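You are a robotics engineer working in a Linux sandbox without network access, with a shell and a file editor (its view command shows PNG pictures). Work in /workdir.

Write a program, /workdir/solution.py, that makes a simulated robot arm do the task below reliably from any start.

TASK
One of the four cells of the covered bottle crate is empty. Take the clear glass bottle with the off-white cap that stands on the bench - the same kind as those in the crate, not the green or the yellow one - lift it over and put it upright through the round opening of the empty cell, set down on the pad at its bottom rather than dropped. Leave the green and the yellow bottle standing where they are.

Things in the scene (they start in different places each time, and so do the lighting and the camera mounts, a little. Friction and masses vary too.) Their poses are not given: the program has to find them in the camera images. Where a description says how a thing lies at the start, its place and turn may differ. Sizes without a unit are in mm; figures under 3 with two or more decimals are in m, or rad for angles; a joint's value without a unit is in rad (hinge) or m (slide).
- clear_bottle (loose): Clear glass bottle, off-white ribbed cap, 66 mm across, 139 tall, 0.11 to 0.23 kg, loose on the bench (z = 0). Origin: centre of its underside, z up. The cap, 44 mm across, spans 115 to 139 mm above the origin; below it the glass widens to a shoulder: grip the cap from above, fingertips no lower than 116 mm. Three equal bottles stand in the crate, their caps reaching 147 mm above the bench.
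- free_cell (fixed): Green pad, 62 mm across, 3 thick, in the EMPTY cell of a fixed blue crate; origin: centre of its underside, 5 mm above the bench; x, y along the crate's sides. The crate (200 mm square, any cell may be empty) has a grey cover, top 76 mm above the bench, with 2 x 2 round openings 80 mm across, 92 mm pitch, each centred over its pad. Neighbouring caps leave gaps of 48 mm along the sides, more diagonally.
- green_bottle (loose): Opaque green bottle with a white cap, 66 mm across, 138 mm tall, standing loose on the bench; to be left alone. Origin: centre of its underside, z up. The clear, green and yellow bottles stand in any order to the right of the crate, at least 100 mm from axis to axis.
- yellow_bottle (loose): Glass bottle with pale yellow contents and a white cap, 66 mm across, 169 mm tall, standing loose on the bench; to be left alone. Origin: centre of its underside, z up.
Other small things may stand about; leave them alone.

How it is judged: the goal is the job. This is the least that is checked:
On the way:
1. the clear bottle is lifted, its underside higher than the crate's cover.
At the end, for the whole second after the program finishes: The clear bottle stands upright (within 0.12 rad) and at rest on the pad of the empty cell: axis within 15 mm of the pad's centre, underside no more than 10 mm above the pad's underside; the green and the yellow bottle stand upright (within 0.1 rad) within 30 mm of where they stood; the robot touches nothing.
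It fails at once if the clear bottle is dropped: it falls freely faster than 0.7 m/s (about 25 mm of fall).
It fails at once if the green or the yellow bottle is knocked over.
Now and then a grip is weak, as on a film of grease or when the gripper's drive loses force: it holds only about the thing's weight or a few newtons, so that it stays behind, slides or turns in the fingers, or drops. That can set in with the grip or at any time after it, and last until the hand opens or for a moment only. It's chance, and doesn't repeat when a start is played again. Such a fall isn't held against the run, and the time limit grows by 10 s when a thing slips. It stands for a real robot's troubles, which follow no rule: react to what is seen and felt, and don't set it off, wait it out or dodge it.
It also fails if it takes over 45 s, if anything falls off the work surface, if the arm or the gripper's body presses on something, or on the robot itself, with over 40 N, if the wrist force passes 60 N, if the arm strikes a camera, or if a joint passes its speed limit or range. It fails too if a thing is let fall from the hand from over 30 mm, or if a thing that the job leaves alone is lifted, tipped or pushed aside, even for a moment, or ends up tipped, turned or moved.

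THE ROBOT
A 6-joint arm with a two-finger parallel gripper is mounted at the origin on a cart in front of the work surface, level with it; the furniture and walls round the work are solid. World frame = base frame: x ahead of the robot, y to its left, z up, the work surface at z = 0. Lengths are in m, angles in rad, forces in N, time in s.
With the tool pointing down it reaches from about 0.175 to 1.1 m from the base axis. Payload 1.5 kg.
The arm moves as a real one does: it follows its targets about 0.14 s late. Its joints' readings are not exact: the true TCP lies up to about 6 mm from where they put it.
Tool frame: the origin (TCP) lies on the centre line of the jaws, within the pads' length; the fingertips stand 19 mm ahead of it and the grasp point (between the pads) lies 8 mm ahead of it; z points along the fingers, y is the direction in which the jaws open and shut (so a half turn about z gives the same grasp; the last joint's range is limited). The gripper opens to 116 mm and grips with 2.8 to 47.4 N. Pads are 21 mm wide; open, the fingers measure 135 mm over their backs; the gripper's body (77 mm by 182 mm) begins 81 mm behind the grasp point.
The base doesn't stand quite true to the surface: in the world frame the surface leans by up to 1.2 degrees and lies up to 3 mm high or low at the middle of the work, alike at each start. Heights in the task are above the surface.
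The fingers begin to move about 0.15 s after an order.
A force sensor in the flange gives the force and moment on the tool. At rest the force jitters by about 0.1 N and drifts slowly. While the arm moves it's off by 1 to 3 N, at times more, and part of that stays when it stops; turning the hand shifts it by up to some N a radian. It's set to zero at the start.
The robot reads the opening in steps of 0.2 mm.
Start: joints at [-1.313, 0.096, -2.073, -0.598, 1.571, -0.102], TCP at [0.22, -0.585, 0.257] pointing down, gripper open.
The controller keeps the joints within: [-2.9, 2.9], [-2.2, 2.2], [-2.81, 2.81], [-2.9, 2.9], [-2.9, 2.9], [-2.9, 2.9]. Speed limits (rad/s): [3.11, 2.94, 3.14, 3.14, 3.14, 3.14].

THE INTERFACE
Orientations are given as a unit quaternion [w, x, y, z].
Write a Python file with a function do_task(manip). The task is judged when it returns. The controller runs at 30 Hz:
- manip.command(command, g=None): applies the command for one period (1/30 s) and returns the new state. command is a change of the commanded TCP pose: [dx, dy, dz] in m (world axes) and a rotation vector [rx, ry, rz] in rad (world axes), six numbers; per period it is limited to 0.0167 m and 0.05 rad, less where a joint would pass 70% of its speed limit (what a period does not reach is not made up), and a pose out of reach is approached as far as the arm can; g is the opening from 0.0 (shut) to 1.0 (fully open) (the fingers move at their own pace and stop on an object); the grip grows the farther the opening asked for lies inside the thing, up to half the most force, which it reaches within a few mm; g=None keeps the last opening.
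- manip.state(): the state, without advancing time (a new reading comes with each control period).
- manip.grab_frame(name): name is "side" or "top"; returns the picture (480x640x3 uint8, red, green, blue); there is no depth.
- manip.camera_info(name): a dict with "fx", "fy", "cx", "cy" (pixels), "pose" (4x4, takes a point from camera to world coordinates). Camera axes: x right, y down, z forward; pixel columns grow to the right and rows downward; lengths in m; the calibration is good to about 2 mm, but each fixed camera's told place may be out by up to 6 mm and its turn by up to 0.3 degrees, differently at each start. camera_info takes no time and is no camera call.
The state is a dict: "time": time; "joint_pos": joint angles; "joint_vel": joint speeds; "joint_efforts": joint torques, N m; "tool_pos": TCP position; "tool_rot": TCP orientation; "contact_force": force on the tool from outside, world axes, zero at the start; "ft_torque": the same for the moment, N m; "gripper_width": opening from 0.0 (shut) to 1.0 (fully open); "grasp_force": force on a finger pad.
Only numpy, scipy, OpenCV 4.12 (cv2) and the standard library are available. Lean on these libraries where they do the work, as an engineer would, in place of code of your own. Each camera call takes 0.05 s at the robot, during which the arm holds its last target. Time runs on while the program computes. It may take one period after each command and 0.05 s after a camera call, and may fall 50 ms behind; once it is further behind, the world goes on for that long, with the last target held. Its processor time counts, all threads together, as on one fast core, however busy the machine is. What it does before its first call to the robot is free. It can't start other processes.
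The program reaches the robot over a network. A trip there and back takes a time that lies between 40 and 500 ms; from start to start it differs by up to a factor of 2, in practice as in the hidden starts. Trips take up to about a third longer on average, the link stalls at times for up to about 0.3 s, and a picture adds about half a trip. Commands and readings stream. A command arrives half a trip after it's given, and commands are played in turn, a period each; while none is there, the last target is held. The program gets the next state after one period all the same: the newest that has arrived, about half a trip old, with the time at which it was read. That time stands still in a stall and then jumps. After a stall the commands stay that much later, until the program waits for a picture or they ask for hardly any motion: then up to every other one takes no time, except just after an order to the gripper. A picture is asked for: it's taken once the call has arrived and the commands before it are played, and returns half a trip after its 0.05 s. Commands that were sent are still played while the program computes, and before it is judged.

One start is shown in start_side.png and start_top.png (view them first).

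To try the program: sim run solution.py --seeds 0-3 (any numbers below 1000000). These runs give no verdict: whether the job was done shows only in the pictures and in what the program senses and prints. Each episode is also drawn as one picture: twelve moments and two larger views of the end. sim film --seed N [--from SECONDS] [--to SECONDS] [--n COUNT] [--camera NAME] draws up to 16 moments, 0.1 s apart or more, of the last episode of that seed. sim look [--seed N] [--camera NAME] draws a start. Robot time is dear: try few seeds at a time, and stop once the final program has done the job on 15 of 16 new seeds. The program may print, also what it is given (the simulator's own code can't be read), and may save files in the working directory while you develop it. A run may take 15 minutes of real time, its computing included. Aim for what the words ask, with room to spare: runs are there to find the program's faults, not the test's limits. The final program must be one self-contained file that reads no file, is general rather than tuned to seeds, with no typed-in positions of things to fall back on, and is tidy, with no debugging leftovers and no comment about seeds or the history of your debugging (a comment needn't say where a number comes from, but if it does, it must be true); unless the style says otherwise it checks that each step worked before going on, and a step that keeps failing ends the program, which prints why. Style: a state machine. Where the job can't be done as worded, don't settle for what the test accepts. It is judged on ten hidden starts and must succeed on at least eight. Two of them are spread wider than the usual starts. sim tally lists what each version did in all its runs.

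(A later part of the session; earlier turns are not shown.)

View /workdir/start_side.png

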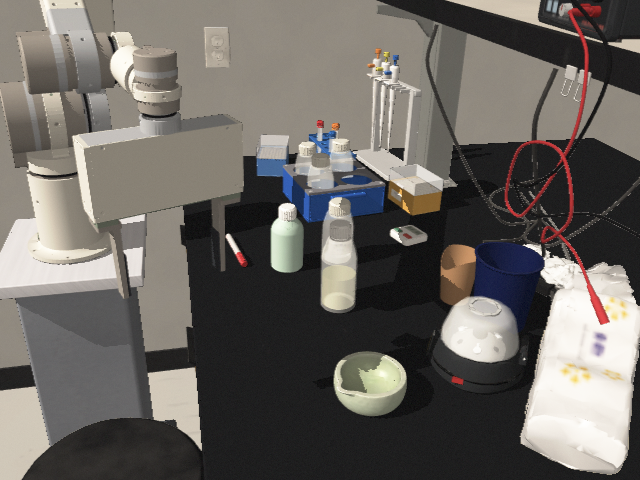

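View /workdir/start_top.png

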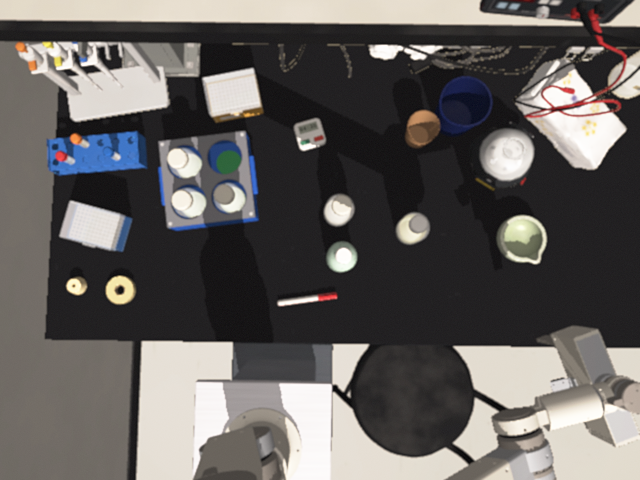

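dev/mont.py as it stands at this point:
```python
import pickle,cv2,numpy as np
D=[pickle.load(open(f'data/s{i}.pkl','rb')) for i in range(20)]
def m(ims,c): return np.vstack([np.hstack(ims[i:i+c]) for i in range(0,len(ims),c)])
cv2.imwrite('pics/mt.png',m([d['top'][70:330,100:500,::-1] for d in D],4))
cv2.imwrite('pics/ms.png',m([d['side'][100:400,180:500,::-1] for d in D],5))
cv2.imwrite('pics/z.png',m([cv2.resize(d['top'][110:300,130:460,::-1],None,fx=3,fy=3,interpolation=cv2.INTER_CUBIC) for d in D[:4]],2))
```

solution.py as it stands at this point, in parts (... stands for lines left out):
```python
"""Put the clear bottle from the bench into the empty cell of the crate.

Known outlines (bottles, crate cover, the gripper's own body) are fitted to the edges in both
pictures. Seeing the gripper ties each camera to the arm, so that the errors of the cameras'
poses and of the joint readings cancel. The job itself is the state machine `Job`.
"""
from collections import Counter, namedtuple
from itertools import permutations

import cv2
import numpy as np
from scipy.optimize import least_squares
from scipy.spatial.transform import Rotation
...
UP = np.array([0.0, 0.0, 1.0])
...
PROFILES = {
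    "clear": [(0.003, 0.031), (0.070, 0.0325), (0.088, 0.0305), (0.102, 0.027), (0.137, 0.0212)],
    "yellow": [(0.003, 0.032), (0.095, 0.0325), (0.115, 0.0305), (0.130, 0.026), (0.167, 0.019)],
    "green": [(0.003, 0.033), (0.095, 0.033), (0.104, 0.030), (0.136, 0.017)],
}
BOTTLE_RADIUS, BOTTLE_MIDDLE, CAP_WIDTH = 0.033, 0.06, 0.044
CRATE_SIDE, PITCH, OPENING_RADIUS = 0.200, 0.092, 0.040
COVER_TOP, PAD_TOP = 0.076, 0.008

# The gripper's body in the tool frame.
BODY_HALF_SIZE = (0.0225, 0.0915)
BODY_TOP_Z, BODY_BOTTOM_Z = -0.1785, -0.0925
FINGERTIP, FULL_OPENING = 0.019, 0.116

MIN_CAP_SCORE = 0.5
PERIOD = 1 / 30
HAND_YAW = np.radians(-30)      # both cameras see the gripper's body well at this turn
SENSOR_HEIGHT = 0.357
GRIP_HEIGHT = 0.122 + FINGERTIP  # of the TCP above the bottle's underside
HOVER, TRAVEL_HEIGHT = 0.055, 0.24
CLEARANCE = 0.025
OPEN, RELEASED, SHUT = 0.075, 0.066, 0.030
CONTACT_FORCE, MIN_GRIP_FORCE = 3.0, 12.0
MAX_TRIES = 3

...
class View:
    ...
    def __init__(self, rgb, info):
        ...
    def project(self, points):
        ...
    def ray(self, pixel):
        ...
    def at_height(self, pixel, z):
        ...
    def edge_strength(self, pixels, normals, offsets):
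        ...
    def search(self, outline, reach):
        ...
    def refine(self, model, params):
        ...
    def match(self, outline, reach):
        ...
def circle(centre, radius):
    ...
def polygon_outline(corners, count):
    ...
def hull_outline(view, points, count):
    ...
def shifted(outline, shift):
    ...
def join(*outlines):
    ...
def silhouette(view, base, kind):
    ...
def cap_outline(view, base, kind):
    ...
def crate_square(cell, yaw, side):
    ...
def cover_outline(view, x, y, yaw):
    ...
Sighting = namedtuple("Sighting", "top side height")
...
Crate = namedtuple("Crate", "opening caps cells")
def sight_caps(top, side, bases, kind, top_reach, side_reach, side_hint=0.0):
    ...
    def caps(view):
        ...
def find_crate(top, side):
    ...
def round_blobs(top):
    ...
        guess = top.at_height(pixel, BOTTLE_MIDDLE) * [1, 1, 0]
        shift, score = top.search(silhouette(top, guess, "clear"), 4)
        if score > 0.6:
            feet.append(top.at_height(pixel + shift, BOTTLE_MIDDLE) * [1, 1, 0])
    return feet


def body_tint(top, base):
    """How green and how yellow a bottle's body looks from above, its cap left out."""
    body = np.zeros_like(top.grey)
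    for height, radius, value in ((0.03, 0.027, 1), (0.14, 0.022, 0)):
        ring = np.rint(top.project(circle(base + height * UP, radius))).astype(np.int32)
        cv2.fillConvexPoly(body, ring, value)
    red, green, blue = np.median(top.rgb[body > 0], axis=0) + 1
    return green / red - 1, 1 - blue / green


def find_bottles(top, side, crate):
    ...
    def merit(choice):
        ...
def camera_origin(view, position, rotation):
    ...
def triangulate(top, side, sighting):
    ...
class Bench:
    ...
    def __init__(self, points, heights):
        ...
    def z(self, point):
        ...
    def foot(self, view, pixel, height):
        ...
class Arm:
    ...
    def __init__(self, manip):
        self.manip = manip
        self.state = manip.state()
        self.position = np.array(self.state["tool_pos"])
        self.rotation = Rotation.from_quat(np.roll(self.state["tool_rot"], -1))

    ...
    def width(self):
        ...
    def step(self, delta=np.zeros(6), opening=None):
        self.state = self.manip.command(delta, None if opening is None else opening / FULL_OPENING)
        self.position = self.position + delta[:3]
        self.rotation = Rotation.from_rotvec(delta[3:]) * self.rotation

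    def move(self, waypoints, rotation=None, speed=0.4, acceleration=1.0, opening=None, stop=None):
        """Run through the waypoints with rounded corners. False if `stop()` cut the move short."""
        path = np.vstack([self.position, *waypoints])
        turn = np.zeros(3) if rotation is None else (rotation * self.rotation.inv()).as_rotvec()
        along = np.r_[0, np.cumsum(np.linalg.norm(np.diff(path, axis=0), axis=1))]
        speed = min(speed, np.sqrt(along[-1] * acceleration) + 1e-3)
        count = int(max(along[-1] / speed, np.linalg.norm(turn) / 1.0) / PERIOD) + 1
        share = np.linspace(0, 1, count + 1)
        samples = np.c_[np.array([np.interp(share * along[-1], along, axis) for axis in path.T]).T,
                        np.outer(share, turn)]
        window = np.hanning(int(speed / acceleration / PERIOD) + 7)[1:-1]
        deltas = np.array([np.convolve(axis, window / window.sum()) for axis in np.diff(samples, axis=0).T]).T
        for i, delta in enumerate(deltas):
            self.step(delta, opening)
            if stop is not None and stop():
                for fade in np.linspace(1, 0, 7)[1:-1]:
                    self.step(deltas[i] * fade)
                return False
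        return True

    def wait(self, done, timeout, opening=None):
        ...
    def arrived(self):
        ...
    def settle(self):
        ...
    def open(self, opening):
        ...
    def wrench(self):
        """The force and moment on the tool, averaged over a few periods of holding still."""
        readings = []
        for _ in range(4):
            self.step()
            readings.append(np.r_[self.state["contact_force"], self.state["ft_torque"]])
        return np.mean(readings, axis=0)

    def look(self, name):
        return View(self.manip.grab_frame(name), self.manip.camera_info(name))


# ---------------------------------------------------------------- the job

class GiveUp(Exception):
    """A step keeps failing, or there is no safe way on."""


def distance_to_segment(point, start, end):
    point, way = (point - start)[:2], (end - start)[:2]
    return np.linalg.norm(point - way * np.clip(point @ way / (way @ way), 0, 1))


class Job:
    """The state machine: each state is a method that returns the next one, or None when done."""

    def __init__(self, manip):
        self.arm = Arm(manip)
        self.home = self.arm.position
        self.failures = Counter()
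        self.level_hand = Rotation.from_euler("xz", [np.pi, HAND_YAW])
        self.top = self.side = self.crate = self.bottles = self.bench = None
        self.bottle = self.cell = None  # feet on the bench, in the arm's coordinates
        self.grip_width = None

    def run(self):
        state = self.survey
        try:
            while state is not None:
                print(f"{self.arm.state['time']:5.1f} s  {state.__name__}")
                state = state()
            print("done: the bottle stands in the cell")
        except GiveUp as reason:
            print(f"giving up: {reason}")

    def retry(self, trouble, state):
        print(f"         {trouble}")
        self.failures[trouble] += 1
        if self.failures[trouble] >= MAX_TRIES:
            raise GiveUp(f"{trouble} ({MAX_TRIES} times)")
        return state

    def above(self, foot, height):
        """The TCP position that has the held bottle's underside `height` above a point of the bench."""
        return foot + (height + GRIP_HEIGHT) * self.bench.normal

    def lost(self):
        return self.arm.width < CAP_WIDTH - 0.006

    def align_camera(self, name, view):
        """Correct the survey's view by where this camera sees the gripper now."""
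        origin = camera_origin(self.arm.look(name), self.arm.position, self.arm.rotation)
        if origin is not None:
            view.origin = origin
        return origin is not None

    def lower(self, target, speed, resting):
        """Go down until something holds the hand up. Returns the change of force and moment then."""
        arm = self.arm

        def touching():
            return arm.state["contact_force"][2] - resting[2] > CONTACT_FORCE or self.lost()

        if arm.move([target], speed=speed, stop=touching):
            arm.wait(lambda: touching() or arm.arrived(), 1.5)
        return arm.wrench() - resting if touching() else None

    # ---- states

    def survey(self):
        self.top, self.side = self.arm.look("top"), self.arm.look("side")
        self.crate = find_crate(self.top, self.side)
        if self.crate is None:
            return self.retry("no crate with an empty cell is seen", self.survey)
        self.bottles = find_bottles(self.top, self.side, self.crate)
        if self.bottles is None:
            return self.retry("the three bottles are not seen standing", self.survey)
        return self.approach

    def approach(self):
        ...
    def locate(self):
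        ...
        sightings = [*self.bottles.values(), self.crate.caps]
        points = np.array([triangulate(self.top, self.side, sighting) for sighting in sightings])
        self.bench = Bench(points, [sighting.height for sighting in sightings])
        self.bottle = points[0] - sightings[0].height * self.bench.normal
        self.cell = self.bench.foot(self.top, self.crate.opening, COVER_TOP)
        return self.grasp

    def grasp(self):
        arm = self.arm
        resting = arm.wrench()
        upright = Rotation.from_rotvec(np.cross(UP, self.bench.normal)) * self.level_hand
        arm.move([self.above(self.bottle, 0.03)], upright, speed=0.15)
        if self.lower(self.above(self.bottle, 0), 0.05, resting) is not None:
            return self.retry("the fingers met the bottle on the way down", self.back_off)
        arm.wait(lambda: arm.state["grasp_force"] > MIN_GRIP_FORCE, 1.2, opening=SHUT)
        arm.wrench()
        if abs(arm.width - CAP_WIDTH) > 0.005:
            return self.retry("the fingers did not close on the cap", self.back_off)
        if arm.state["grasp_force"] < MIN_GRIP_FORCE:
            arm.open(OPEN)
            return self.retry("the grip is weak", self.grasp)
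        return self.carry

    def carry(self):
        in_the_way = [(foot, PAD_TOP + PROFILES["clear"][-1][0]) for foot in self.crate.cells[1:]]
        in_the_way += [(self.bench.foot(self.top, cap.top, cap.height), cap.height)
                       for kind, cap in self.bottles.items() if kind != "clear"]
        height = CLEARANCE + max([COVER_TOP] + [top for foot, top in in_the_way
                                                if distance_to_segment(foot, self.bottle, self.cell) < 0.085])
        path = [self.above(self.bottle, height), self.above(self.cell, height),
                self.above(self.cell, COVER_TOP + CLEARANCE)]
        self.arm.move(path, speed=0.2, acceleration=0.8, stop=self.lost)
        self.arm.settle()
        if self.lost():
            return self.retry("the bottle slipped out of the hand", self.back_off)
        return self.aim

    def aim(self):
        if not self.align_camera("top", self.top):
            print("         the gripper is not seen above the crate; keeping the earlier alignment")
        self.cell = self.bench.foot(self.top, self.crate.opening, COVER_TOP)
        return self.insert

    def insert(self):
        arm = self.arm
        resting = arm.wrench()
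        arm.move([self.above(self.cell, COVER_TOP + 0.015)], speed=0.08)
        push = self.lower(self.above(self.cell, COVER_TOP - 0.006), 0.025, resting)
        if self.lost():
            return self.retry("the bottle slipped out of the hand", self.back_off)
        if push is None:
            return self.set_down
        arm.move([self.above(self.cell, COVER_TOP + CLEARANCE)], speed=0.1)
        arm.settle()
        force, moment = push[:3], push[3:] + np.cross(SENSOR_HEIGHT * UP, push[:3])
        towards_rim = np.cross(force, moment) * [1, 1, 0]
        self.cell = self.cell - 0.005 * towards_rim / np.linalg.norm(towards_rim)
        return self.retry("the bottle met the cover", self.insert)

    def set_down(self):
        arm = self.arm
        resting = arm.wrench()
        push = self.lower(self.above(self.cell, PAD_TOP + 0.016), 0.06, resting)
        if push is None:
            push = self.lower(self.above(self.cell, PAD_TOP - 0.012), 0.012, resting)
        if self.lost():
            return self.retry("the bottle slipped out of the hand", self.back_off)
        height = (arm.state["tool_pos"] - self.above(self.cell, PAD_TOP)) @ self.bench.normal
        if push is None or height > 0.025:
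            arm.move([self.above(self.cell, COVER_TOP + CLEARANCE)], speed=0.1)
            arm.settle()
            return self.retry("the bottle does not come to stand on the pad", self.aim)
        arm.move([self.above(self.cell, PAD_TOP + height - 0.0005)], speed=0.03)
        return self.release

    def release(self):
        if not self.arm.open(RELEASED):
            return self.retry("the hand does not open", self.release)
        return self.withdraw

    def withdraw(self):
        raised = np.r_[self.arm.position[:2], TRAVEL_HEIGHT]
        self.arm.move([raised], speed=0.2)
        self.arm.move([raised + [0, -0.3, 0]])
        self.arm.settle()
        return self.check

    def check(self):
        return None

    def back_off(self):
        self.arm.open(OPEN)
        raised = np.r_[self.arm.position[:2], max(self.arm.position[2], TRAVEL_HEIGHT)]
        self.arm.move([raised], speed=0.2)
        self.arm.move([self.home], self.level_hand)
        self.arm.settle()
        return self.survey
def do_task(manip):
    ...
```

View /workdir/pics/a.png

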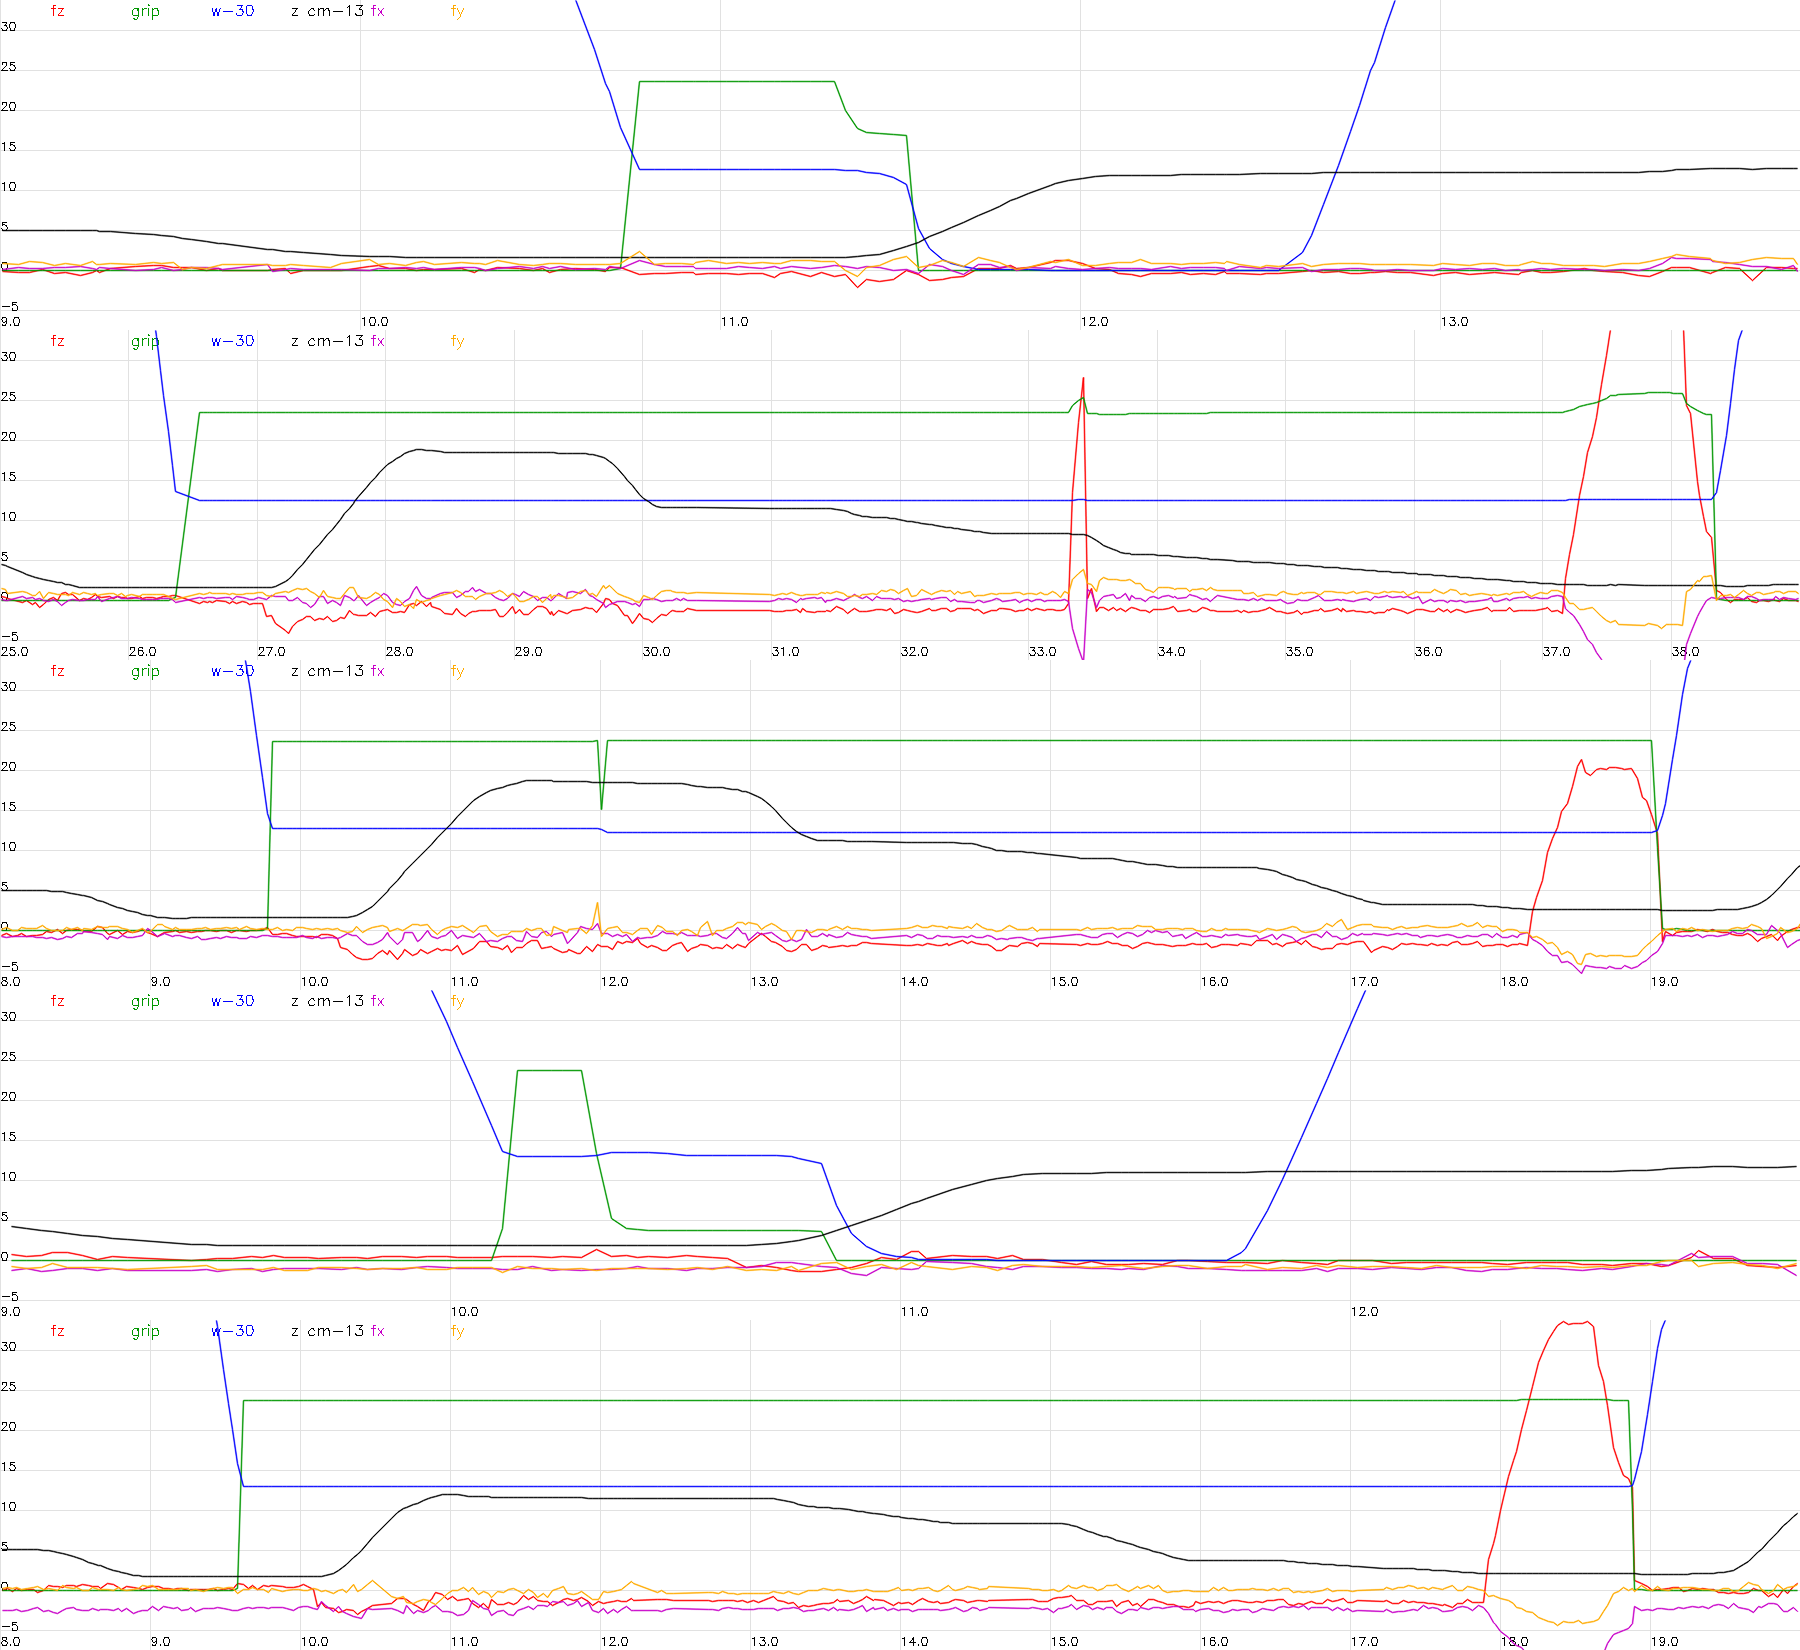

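```bash
cd /workdir; sim film --seed 2 --from 25.8 --to 34 --n 12 --camera side; python3 - <<'E'
import pickle,numpy as np
np.set_printoptions(precision=2,suppress=True,linewidth=200)
L,P=pickle.load(open('g/r218347434.pkl','rb'))
for s in L:
    if 32.6<s['time']<33.9: print('%.2f'%s['time'],s['tool_pos']*1e3,s['contact_force'],s['ft_torque'])
import sys;sys.path.insert(0,'.')
from solution import *
for n,f,i,p,q,t in P:
    v=View(f,i);o=camera_origin(v,p,Rotation.from_quat(q));print(n,t,p*1e3,None if o is None else (o-v.origin)*1e3)
E
```

```text
picture: /workdir/pics/part_0_2.png
32.62 [476.1  131.01 215.04] [-0.1   0.52 -1.27] [ 0.01 -0.   -0.03]
32.65 [476.05 131.   214.37] [-0.37  0.56 -1.63] [ 0.01 -0.   -0.01]
32.71 [475.94 130.99 213.52] [-0.05  0.8  -1.29] [ 0.01 -0.   -0.  ]
32.75 [475.92 130.98 213.25] [ 0.14  0.71 -1.32] [ 0.    0.01 -0.  ]
32.77 [475.95 130.99 213.2 ] [ 0.05  0.83 -1.06] [ 0.01 -0.   -0.  ]
32.80 [475.99 130.99 213.2 ] [-0.15  0.85 -1.05] [ 0.01 -0.01 -0.  ]
32.86 [476.09 131.   213.28] [-0.01  0.87 -1.17] [ 0.02 -0.01 -0.  ]
32.90 [476.12 131.   213.3 ] [ 0.03  0.99 -1.47] [ 0.02 -0.01 -0.01]
32.93 [476.11 131.01 213.3 ] [-0.26  0.9  -1.36] [ 0.02 -0.01  0.  ]
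32.96 [476.12 131.02 213.31] [-0.08  0.7  -1.37] [ 0.  0. -0.]
32.99 [476.13 131.01 213.3 ] [ 0.12  0.78 -1.1 ] [0.01 0.   0.01]
33.02 [476.13 131.02 213.31] [-0.14  0.78 -1.26] [ 0.02 -0.   -0.01]
33.06 [476.13 131.02 213.31] [ 0.03  0.69 -1.04] [ 0.01  0.   -0.01]
33.09 [476.13 131.01 213.31] [ 0.11  0.97 -1.21] [ 0.01  0.01 -0.01]
33.12 [476.13 131.01 213.31] [-0.16  0.64 -1.27] [ 0.01 -0.   -0.  ]
33.15 [476.13 131.01 213.31] [-0.01  0.71 -1.13] [ 0.01 -0.   -0.  ]
33.18 [476.16 131.02 213.33] [-0.06  1.06 -1.15] [ 0.01  0.   -0.01]
33.22 [476.23 131.03 213.39] [-0.11  0.85 -1.34] [ 0.    0.01 -0.01]
33.25 [476.42 131.06 213.41] [-0.02  0.32 -1.27] [ 0.01  0.01 -0.01]
33.28 [476.69 131.1  213.21] [ 0.    1.01 -1.18] [ 0.   -0.01 -0.01]
33.31 [476.85 131.12 212.79] [-0.21  0.78 -0.38] [-0.01  0.05 -0.01]
33.34 [477.43 131.23 212.32] [-3.57  2.61 13.47] [-0.08  0.99 -0.12]
33.39 [479.13 131.49 212.  ] [-6.11  3.32 22.22] [-0.14  1.71 -0.18]
33.42 [480.35 131.67 211.73] [-7.76  3.8  27.77] [-0.15  2.11 -0.21]
33.46 [480.84 131.76 210.5 ] [1.28 2.1  0.13] [ 0.45 -0.17  0.  ]
33.49 [479.79 131.53 207.67] [0.94 1.92 1.39] [ 0.34 -0.05  0.  ]
33.52 [478.33 131.21 204.1 ] [-0.89  1.01 -1.45] [ 0.19  0.08 -0.  ]
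33.55 [477.48 131.08 201.62] [-0.02  2.47 -0.89] [ 0.54 -0.16 -0.01]
33.58 [476.75 130.98 198.66] [ 0.43  2.77 -0.92] [ 0.57 -0.17  0.01]
33.62 [476.16 130.88 195.35] [ 0.55  2.6  -1.29] [ 0.62 -0.18  0.  ]
33.66 [475.86 130.83 193.07] [ 0.71  2.61 -0.9 ] [ 0.65 -0.18  0.  ]
33.68 [475.72 130.8  191.6 ] [ 0.21  2.51 -1.36] [ 0.63 -0.17  0.01]
33.72 [475.64 130.78 189.97] [ 0.26  2.43 -1.11] [ 0.59 -0.15  0.  ]
33.75 [475.62 130.77 188.7 ] [ 0.8   2.46 -1.47] [ 0.55 -0.14 -0.02]
33.78 [475.66 130.76 187.8 ] [-0.09  2.58 -1.02] [ 0.51 -0.12 -0.01]
33.80 [475.69 130.76 187.47] [ 0.59  2.44 -0.91] [ 0.47 -0.09 -0.01]
33.83 [475.78 130.76 187.03] [ 0.16  2.09 -1.07] [ 0.42 -0.06 -0.01]
33.87 [475.88 130.75 186.74] [ 0.13  2.05 -1.25] [ 0.34 -0.03 -0.02]
top 0.2583 [ 219.92 -584.56  256.68] [-4.26 -1.44  1.48]
side 0.5333 [ 219.92 -584.56  256.68] [-0.72  0.68  2.22]
top 3.8333 [ 567.49 -183.92  196.  ] [-4.17 -0.79 -0.7 ]
side 4.1167 [ 567.49 -183.92  196.  ] [ 0.2  -0.41 -1.37]
top 15.7083 [ 219.92 -584.56  256.68] None
side 15.9833 [ 219.92 -584.56  256.68] [-4.21  0.21  1.47]
top 19.4 [ 566.83 -177.21  196.  ] [-4.01 -1.08 -0.65]
side 19.7167 [ 566.83 -177.21  196.  ] [ 0.13 -0.53 -1.9 ]
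top 30.95 [474.29 133.63 243.54] [-2.37 -3.01 -0.97]
top 41.4083 [ 476.39 -169.06  240.  ] [-3.9  -2.4  -0.21]
```

View /workdir/pics/part_0_2.png

```bash
cd /workdir; python3 - <<'E'
import pickle,numpy as np,cv2,sys
sys.path.insert(0,'.')
from solution import *
L,P=pickle.load(open('g/r218347434.pkl','rb'))
o=[]
for k in (2,6,8):
    n,f,i,p,q,t=P[k];v=View(f,i);Q=Rotation.from_quat(q);v.origin=camera_origin(v,p,Q);hx,hy=BODY_HALF_SIZE
    lid=p+Q.apply([[-hx,-hy,BODY_TOP_Z],[hx,-hy,BODY_TOP_Z],[hx,hy,BODY_TOP_Z],[-hx,hy,BODY_TOP_Z]])
    c=v.project(lid.mean(0)).round()-64;k=5
    im=cv2.warpAffine(f[...,::-1],np.array([[k,0,-c[0]*k],[0,k,-c[1]*k]],float),(640,640),flags=cv2.INTER_CUBIC)
    for u in (hull_outline(v,lid,80)[0]-c)*k: cv2.circle(im,tuple(u.round().astype(int).tolist()),1,(0,0,255),-1)
    o.append(im)
cv2.imwrite('pics/a.png',np.vstack([np.hstack(o),np.hstack([P[k][1][...,::-1] for k in (0,4,9)])]))
E
```

View /workdir/pics/a.png

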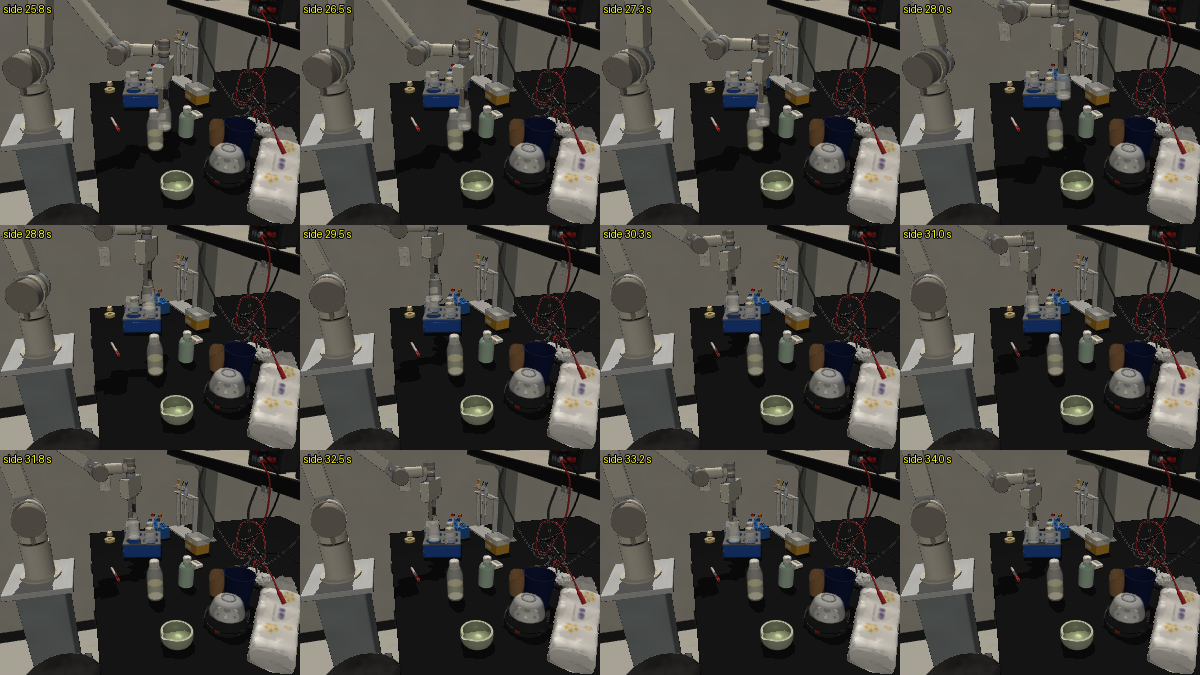

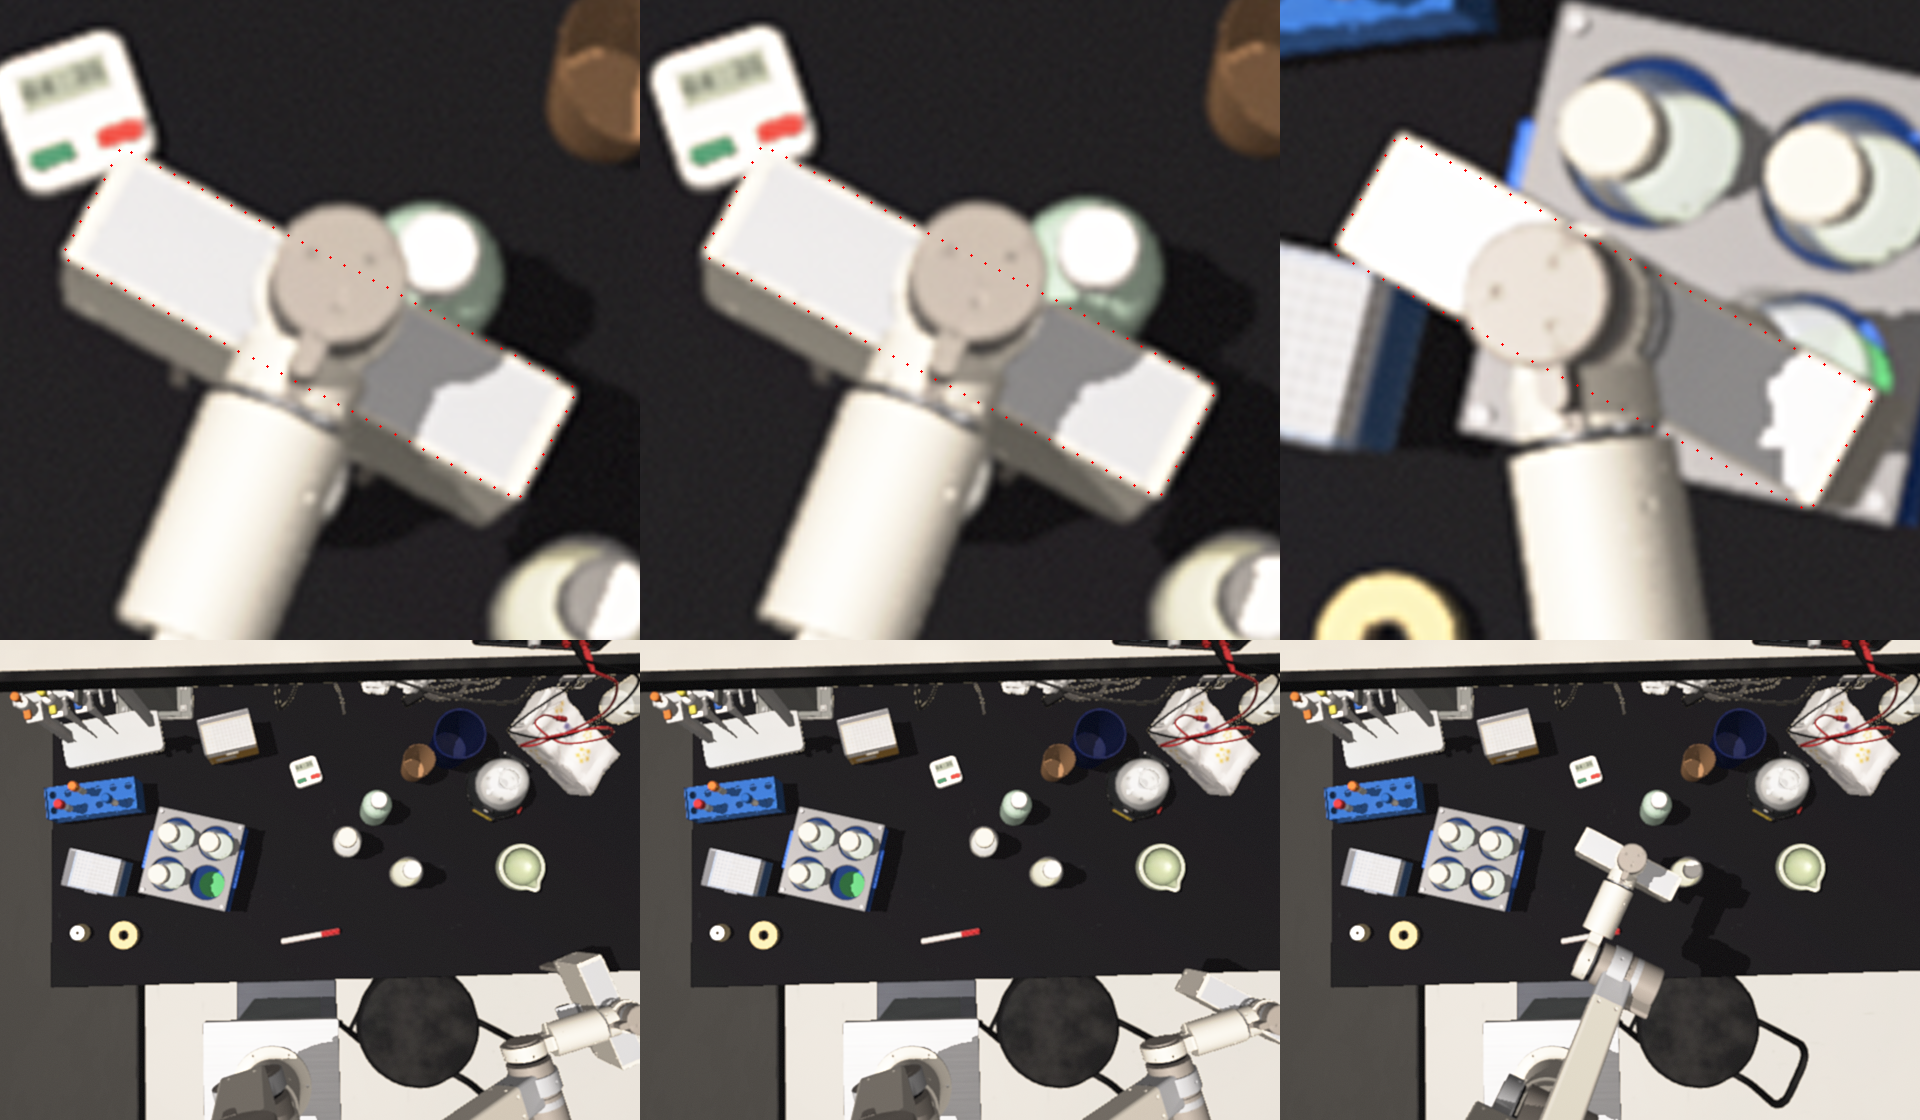

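```bash
cd /workdir; python3 - <<'E'
s=open('dev/part_vision.py').read()
s=s.replace("-0.1785, -0.0925","-0.1805, -0.0945").replace("GRIP_HEIGHT = 0.122","GRIP_HEIGHT = 0.120")
s=s.replace('''np.linspace(1, 0, 7)[1:-1]:
                    self.step(deltas[i] * fade)''','''np.linspace(1, 0, int(speed / acceleration / PERIOD) + 1)[1:-1]:
                    self.step(delta * fade)''').replace("for i, delta in enumerate(deltas)","for delta in deltas")
s=s.replace('''        self.position = self.position + delta[:3]
''','''        self.wrenches.append(np.r_[self.state["contact_force"], self.state["ft_torque"]])
        self.position = self.position + delta[:3]
''').replace('''        self.state = manip.state()
''','''        self.state = manip.state()
        self.wrenches = deque(maxlen=30)  # the last second's force and moment on the tool
''').replace("Counter, named","Counter, deque, named")
a=s.index("        readings = []");b=s.index("    def look(")
s=s[:a]+'''        for _ in range(4):
            self.step()
        return np.mean(list(self.wrenches)[-4:], axis=0)

'''+s[b:]
s=s.replace('''def body_tint(''','''def cell_is_filled(top, crate):
    """Whether a clear bottle's cap now stands over the cell that was empty."""
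    return top.search(cap_outline(top, crate.cells[0], "clear"), 6)[1] > MIN_CAP_SCORE


def body_tint(''')
open('dev/part_vision.py','w').write(s)

s=open('dev/part_job.py').read()
a=s.index("    def lower(");b=s.index("    # ---- states")
s=s[:a]+'''    def lower(self, foot, stages):
        """Go down over `foot` in stages of (height, speed) until something holds the hand up.

        Returns None if nothing does. Otherwise the hand is taken back to where it touched, and
        the result is that height and the strongest force and moment felt.
        """
        arm = self.arm
        resting = arm.wrench()

        def touching():
            return arm.state["contact_force"][2] - resting[2] > CONTACT_FORCE

        def halt():
            return touching() or self.lost()

        if all(arm.move([self.above(foot, height)], speed=speed, stop=halt) for height, speed in stages):
            arm.wait(lambda: halt() or arm.arrived(), 1.5)
        if not touching():
            return None
        height = (arm.state["tool_pos"] - self.above(foot, 0)) @ self.bench.normal
        arm.move([self.above(foot, height - 0.0005)])
        arm.settle()
        return Touch(height, max(arm.wrenches, key=lambda wrench: wrench[2]) - resting)

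'''+s[b:]
s=s.replace('''class GiveUp(''','''Touch = namedtuple("Touch", "height wrench")


class GiveUp(''')
s=s.replace('''    def align_camera(''','''    def weak(self):
        return self.arm.state["grasp_force"] < MIN_GRIP_FORCE

    def align_camera(''')
a=s.index("    def grasp(");b=s.index("    def release(")
s=s[:a]+'''    def grasp(self):
        arm = self.arm
        upright = Rotation.from_rotvec(np.cross(UP, self.bench.normal)) * self.level_hand
        arm.move([self.above(self.bottle, 0.03)], upright, speed=0.15)
        if self.lower(self.bottle, [(0, 0.04)]) is not None:
            return self.retry("the fingers met the bottle on the way down", self.back_off)
        arm.wait(lambda: not self.weak(), 1.2, opening=SHUT)
        arm.wrench()
        if abs(arm.width - CAP_WIDTH) > 0.005:
            return self.retry("the fingers did not close on the cap", self.back_off)
        if self.weak():
            arm.open(OPEN)
            return self.retry("the grip is weak", self.grasp)
        return self.carry

    def carry(self):
        arm = self.arm
        tall = [(foot, PAD_TOP + PROFILES["clear"][-1][0]) for foot in self.crate.cells[1:]]
        tall += [(self.bench.foot(self.top, cap.top, cap.height), cap.height)
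                 for kind, cap in self.bottles.items() if kind != "clear"]
        height = CLEARANCE + max([COVER_TOP] + [top for foot, top in tall
                                                if distance_to_segment(foot, self.bottle, self.cell) < 0.085])

        def trouble():
            return self.lost() or (self.weak() and np.linalg.norm((arm.position - self.bottle)[:2]) < 0.01)

        path = [self.above(self.bottle, height), self.above(self.cell, height),
                self.above(self.cell, COVER_TOP + CLEARANCE)]
        arrived = arm.move(path, speed=0.2, acceleration=0.8, stop=trouble)
        arm.settle()
        if self.lost():
            return self.retry(SLIPPED, self.back_off)
        return self.aim if arrived else self.retry("the grip is weak", self.put_back)

    def put_back(self):
        self.lower(self.bottle, [(0.02, 0.1), (-0.006, 0.012)])
        return self.back_off

    def aim(self):
        if not self.align_camera("top", self.top):
            print("         the gripper is not seen above the crate; keeping the earlier alignment")
        self.cell = self.bench.foot(self.top, self.crate.opening, COVER_TOP)
        return self.insert

    def insert(self):
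        touch = self.lower(self.cell, [(COVER_TOP + 0.018, 0.08), (COVER_TOP - 0.014, 0.018)])
        if self.lost():
            return self.retry(SLIPPED, self.back_off)
        if touch is None:
            return self.set_down
        force = touch.wrench[:3]
        moment = touch.wrench[3:] + np.cross(SENSOR_HEIGHT * UP, force)
        towards_rim = np.cross(force, moment) * [1, 1, 0]
        self.arm.move([self.above(self.cell, max(touch.height + 0.008, COVER_TOP + 0.018))], speed=0.1)
        self.cell = self.cell - 0.005 * towards_rim / np.linalg.norm(towards_rim)
        return self.retry("the bottle met the cover", self.insert)

    def set_down(self):
        touch = self.lower(self.cell, [(PAD_TOP + 0.022, 0.05), (PAD_TOP + 0.002, 0.014), (PAD_TOP - 0.012, 0.006)])
        if self.lost():
            return self.retry(SLIPPED, self.back_off)
        if touch is None or touch.height > PAD_TOP + 0.024:
            self.arm.move([self.above(self.cell, COVER_TOP + CLEARANCE)], speed=0.1)
            self.arm.settle()
            return self.retry("the bottle does not come to stand on the pad", self.aim)
        return self.release

'''+s[b:]
s=s.replace('''    def check(self):
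        return None
''','''    def check(self):
        if cell_is_filled(self.arm.look("top"), self.crate):
            return None
        return self.retry("the bottle is not seen in the cell", self.back_off)
''')
s=s.replace('Touch = named','SLIPPED = "the bottle slipped out of the hand"\nTouch = named')
s=s.replace('''        self.crate = find_crate(self.top, self.side)
        if self.crate is None:
            return self.retry("no crate with an empty cell is seen", self.survey)
''','''        if self.crate is not None and cell_is_filled(self.top, self.crate):
            return None
        self.crate = find_crate(self.top, self.side) or self.crate
        if self.crate is None:
            return self.retry("no crate with an empty cell is seen", self.survey)
''')
open('dev/part_job.py','w').write(s)
s=open('dev/wrap.py').read()
s=s.replace("    def release(self):","    def aim(self):\n        self.arm.look('side');return Job.aim(self)\n    def release(self):")
open('dev/wrap.py','w').write(s)
E
cat dev/part_vision.py dev/part_job.py > solution.py
python3 - <<'E'
import pickle,glob
from solution import *
a=[]
for i in range(20):
    d=pickle.load(open(f'data/s{i}.pkl','rb'));top,side=View(d['top'],d['top_info']),View(d['side'],d['side_info']);c=find_crate(top,side)
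    a.append([top.search(cap_outline(top,f,'clear'),6)[1] for f in c.cells])
print(np.round(a,2).T)
E
(cat solution.py; echo TOUCH=False; cat dev/wrap.py) > dev/run.py; sim run dev/run.py --seeds 8-13 | grep -v drawn
```

```text
[[0.31 0.44 0.32 0.4  0.19 0.32 0.39 0.4  0.36 0.34 0.27 0.36 0.26 0.32
  0.3  0.34 0.36 0.38 0.34 0.31]
 [0.82 0.76 0.77 0.84 0.93 0.87 0.88 0.9  0.79 0.82 0.71 0.87 0.92 0.83
  0.82 0.85 0.9  0.78 0.76 0.84]
 [0.74 0.83 0.82 0.77 0.86 0.86 0.88 0.89 0.85 0.85 0.73 0.87 0.92 0.85
  0.83 0.88 0.89 0.62 0.75 0.86]
 [0.82 0.78 0.8  0.78 0.83 0.84 0.87 0.89 0.9  0.87 0.8  0.77 0.93 0.83
  0.87 0.87 0.88 0.75 0.82 0.89]]
seed 8: ran (22.13 s, 0.23 s of it while the program computed)
  peaks (forces smoothed over 0.04 s; joint_speed as a share of its limit): {'wrist_N': 10.03, 'joint_speed': 0.29}
  printed:
      0.0 s  survey
      0.0 s  approach
      3.3 s  locate
      3.3 s  grasp
       slope [  2.9 -15.5] bottle [ 578.3 -290.8    6.4] cell [441.9 151.1  -1.1] miss [-1.   0.3  0.2]
      6.2 s  carry
       w 42.4 gf 22.9
     10.6 s  aim
     10.6 s  insert
     13.7 s  set_down
     17.2 s  release
       pad h 1.1
     17.8 s  withdraw
     20.2 s  check
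    done: the bottle stands in the cell
       END off mm (x,y) [-0.7  0.4] 1.0
       /workdir/g/r218501367.pkl
seed 9: ran (22.02 s, 0.24 s of it while the program computed)
  peaks (forces smoothed over 0.04 s; joint_speed as a share of its limit): {'wrist_N': 9.12, 'joint_speed': 0.21}
  printed:
      0.0 s  survey
      0.0 s  approach
      2.6 s  locate
      2.6 s  grasp
       slope [ 3.5 -8.6] bottle [ 433.3 -375.7    8.6] cell [559.4 -13.4   6. ] miss [-0.3  0.  -0. ]
      5.7 s  carry
       w 42.4 gf 23.6
     10.0 s  aim
     10.0 s  insert
     13.3 s  set_down
     17.2 s  release
       pad h -1.0
     17.7 s  withdraw
     20.1 s  check
    done: the bottle stands in the cell
       END off mm (x,y) [-0.6  0.2] 1.0
       /workdir/g/r218499668.pkl
seed 10: ran (21.12 s, 0.23 s of it while the program computed)
  peaks (forces smoothed over 0.04 s; joint_speed as a share of its limit): {'wrist_N': 11.31, 'joint_speed': 0.27}
  printed:
      0.0 s  survey
      0.0 s  approach
      3.1 s  locate
      3.1 s  grasp
       slope [  4.  -11.2] bottle [488.1 -91.7   3.4] cell [488.5 147.7   1.1] miss [-2.4  0.4 -0.4]
      6.2 s  carry
       w 42.7 gf 23.7
      9.5 s  aim
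      9.5 s  insert
     12.7 s  set_down
     16.4 s  release
       pad h -0.2
     16.9 s  withdraw
     19.4 s  check
    done: the bottle stands in the cell
       END off mm (x,y) [-1.   0.4] 0.85
       /workdir/g/r218494371.pkl
seed 11: ran (22.06 s, 0.23 s of it while the program computed)
  peaks (forces smoothed over 0.04 s; joint_speed as a share of its limit): {'wrist_N': 11.16, 'joint_speed': 0.23}
  printed:
      0.0 s  survey
      0.0 s  approach
      2.9 s  locate
      2.9 s  grasp
       slope [ -2.  -10.1] bottle [ 513.5 -245.6    6.7] cell [649.3 187.3   1.9] miss [-0.2  0.1  0.1]
      6.0 s  carry
       w 42.2 gf 23.7
     10.2 s  aim
     10.2 s  insert
     13.5 s  set_down
     17.1 s  release
       pad h 1.0
     17.6 s  withdraw
     20.2 s  check
    done: the bottle stands in the cell
       END off mm (x,y) [0.1 1.5] 1.0
       /workdir/g/r218498112.pkl
seed 12: ran (21.65 s, 0.25 s of it while the program computed)
  peaks (forces smoothed over 0.04 s; joint_speed as a share of its limit): {'wrist_N': 12.36, 'joint_speed': 0.24}
  printed:
      0.0 s  survey
      0.0 s  approach
      2.7 s  locate
      2.7 s  grasp
       slope [  5.3 -14.8] bottle [ 426.3 -323.8    6.8] cell [499.1  28.9   2.1] miss [-0.6  0.1 -0.1]
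      5.9 s  carry
       w 42.2 gf 23.7
     10.1 s  aim
     10.1 s  insert
     13.2 s  set_down
     16.8 s  release
       pad h 1.0
     17.3 s  withdraw
     19.8 s  check
    done: the bottle stands in the cell
       END off mm (x,y) [0.9 2. ] 0.85
       /workdir/g/r218514751.pkl
seed 13: ran (21.72 s, 0.23 s of it while the program computed)
  peaks (forces smoothed over 0.04 s; joint_speed as a share of its limit): {'wrist_N': 15.62, 'joint_speed': 0.22}
  printed:
      0.0 s  survey
      0.0 s  approach
      3.2 s  locate
      3.2 s  grasp
       slope [ -1.4 -11.2] bottle [ 632.8 -225.6    6.9] cell [573.2  82.6   3.2] miss [-0.8  0.2  0.3]
      6.4 s  carry
       w 42.6 gf 23.6
      9.4 s  aim
      9.4 s  insert
     12.7 s  set_down
     16.6 s  release
       pad h -0.2
     17.1 s  withdraw
     19.7 s  check
    done: the bottle stands in the cell
       END off mm (x,y) [1.2 1.7] 0.9
       /workdir/g/r218517587.pkl
6 run
```

```bash
cd /workdir; cat > dev/drop.py <<'E'

_cmd=Rec.command
def command(s,c,g=None):
    j=s.job
    if getattr(j,'carrying',False) and not hasattr(s,'k'):
        tot=np.linalg.norm((j.cell-j.bottle)[:2]);f=np.linalg.norm((j.arm.position-j.bottle)[:2])/tot
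        fr=FRACS[int(abs(j.crate.opening[0])*1000)%len(FRACS)]
        if f>fr: s.k=0;print('   DROP at',fr,j.arm.position*1e3)
    if hasattr(s,'k'):
        s.k+=1
        if s.k<5: g=.047/.116
        if s.k==5: g=SHUT/.116
    return _cmd(s,c,g)
Rec.command=command
_c=Dev.carry
def carry(self): self.carrying=True;return _c(self)
Dev.carry=carry
E
(cat solution.py; echo "TOUCH=False;FRACS=[.15,.35,.55,.75]"; cat dev/wrap.py dev/drop.py) > dev/run.py; sim run dev/run.py --seeds 8-13 | grep -Ev "slope|gf|aim|insert|approach|locate"
```

```text
seed 8: ran (16.82 s, 0.93 s of it while the program computed)
  peaks (forces smoothed over 0.04 s; joint_speed as a share of its limit): {'wrist_N': 2.61, 'joint_speed': 0.32}
  printed:
      0.0 s  survey
      3.3 s  grasp
      6.2 s  carry
       DROP at 0.55 [503.6 -46.9 311.3]
             the bottle slipped out of the hand
      9.7 s  back_off
     13.4 s  survey
             the three bottles are not seen standing
     13.4 s  survey
             the three bottles are not seen standing
     13.4 s  survey
             the three bottles are not seen standing
    giving up: the three bottles are not seen standing (3 times)
       END off mm (x,y) [ -1.2 -17.2] 0.38
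       /workdir/g/r218562386.pkl
seed 9: ran (15.27 s, 0.96 s of it while the program computed)
  peaks (forces smoothed over 0.04 s; joint_speed as a share of its limit): {'wrist_N': 2.14, 'joint_speed': 0.24}
  printed:
      0.0 s  survey
      2.6 s  grasp
      5.7 s  carry
       DROP at 0.15 [ 450.4 -320.4  339.2]
             the bottle slipped out of the hand
      8.4 s  back_off
     11.4 s  survey
             the three bottles are not seen standing
     11.4 s  survey
             the three bottles are not seen standing
     11.4 s  survey
             the three bottles are not seen standing
    giving up: the three bottles are not seen standing (3 times)
       END off mm (x,y) [-16.4 -13. ] 0.32
       /workdir/g/r218568325.pkl
seed 10: ran (15.9 s, 0.89 s of it while the program computed)
  peaks (forces smoothed over 0.04 s; joint_speed as a share of its limit): {'wrist_N': 2.32, 'joint_speed': 0.31}
  printed:
      0.0 s  survey
      3.1 s  grasp
      6.2 s  carry
       DROP at 0.35 [487.1  -2.4 311.6]
             the bottle slipped out of the hand
      8.8 s  back_off
     12.6 s  survey
             the three bottles are not seen standing
     12.6 s  survey
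             the three bottles are not seen standing
     12.6 s  survey
             the three bottles are not seen standing
    giving up: the three bottles are not seen standing (3 times)
       END off mm (x,y) [-11.2  -2.9] 0.35
       /workdir/g/r218560006.pkl
seed 11: ran (45.4 s, 0.94 s of it while the program computed)
  peaks (forces smoothed over 0.04 s; joint_speed as a share of its limit): {'wrist_N': 2.33, 'joint_speed': 0.26}
  printed:
      0.0 s  survey
      2.9 s  grasp
      6.0 s  carry
       DROP at 0.55 [589.9  -1.1 313. ]
             the bottle slipped out of the hand
      9.5 s  back_off
     13.4 s  survey
     17.1 s  grasp
             the fingers did not close on the cap
     20.9 s  back_off
     25.0 s  survey
     28.5 s  grasp
             the fingers did not close on the cap
     32.3 s  back_off
     36.5 s  survey
     40.0 s  grasp
             the fingers did not close on the cap
    giving up: the fingers did not close on the cap (3 times)
       END off mm (x,y) [13.   7.9] 0.25
       /workdir/g/r218577547.pkl
seed 12: ran (45.03 s, 0.96 s of it while the program computed)
  peaks (forces smoothed over 0.04 s; joint_speed as a share of its limit): {'wrist_N': 3.01, 'joint_speed': 0.29}
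  printed:
      0.0 s  survey
      2.7 s  grasp
      5.9 s  carry
       DROP at 0.75 [478.8 -55.6 334.2]
             the bottle slipped out of the hand
      9.7 s  back_off
     13.3 s  survey
     16.8 s  grasp
             the fingers did not close on the cap
     20.4 s  back_off
     24.6 s  survey
     28.1 s  grasp
             the fingers did not close on the cap
     31.8 s  back_off
     36.0 s  survey
     39.8 s  grasp
             the fingers did not close on the cap
    giving up: the fingers did not close on the cap (3 times)
       END off mm (x,y) [-0.3  2.1] 0.35
       /workdir/g/r218593961.pkl
seed 13: ran (28.65 s, 1.04 s of it while the program computed)
  peaks (forces smoothed over 0.04 s; joint_speed as a share of its limit): {'wrist_N': 2.86, 'joint_speed': 0.27}
  printed:
      0.0 s  survey
      3.2 s  grasp
      6.4 s  carry
       DROP at 0.35 [ 611.6 -111.9  245.5]
             the bottle slipped out of the hand
      9.2 s  back_off
     12.9 s  survey
             the three bottles are not seen standing
     12.9 s  survey
     17.3 s  grasp
             the fingers did not close on the cap
     21.1 s  back_off
     25.4 s  survey
             the three bottles are not seen standing
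     25.4 s  survey
             the three bottles are not seen standing
    giving up: the three bottles are not seen standing (3 times)
       END off mm (x,y) [-0.8 -5.5] 0.4
       /workdir/g/r218588401.pkl
seed 8 drawn, picture: /workdir/pics/film_41_8.png
seed 9 drawn, picture: /workdir/pics/film_41_9.png
seed 10 drawn, picture: /workdir/pics/film_41_10.png
seed 11 drawn, picture: /workdir/pics/film_41_11.png
seed 12 drawn, picture: /workdir/pics/film_41_12.png
seed 13 drawn, picture: /workdir/pics/film_41_13.png
6 run
```

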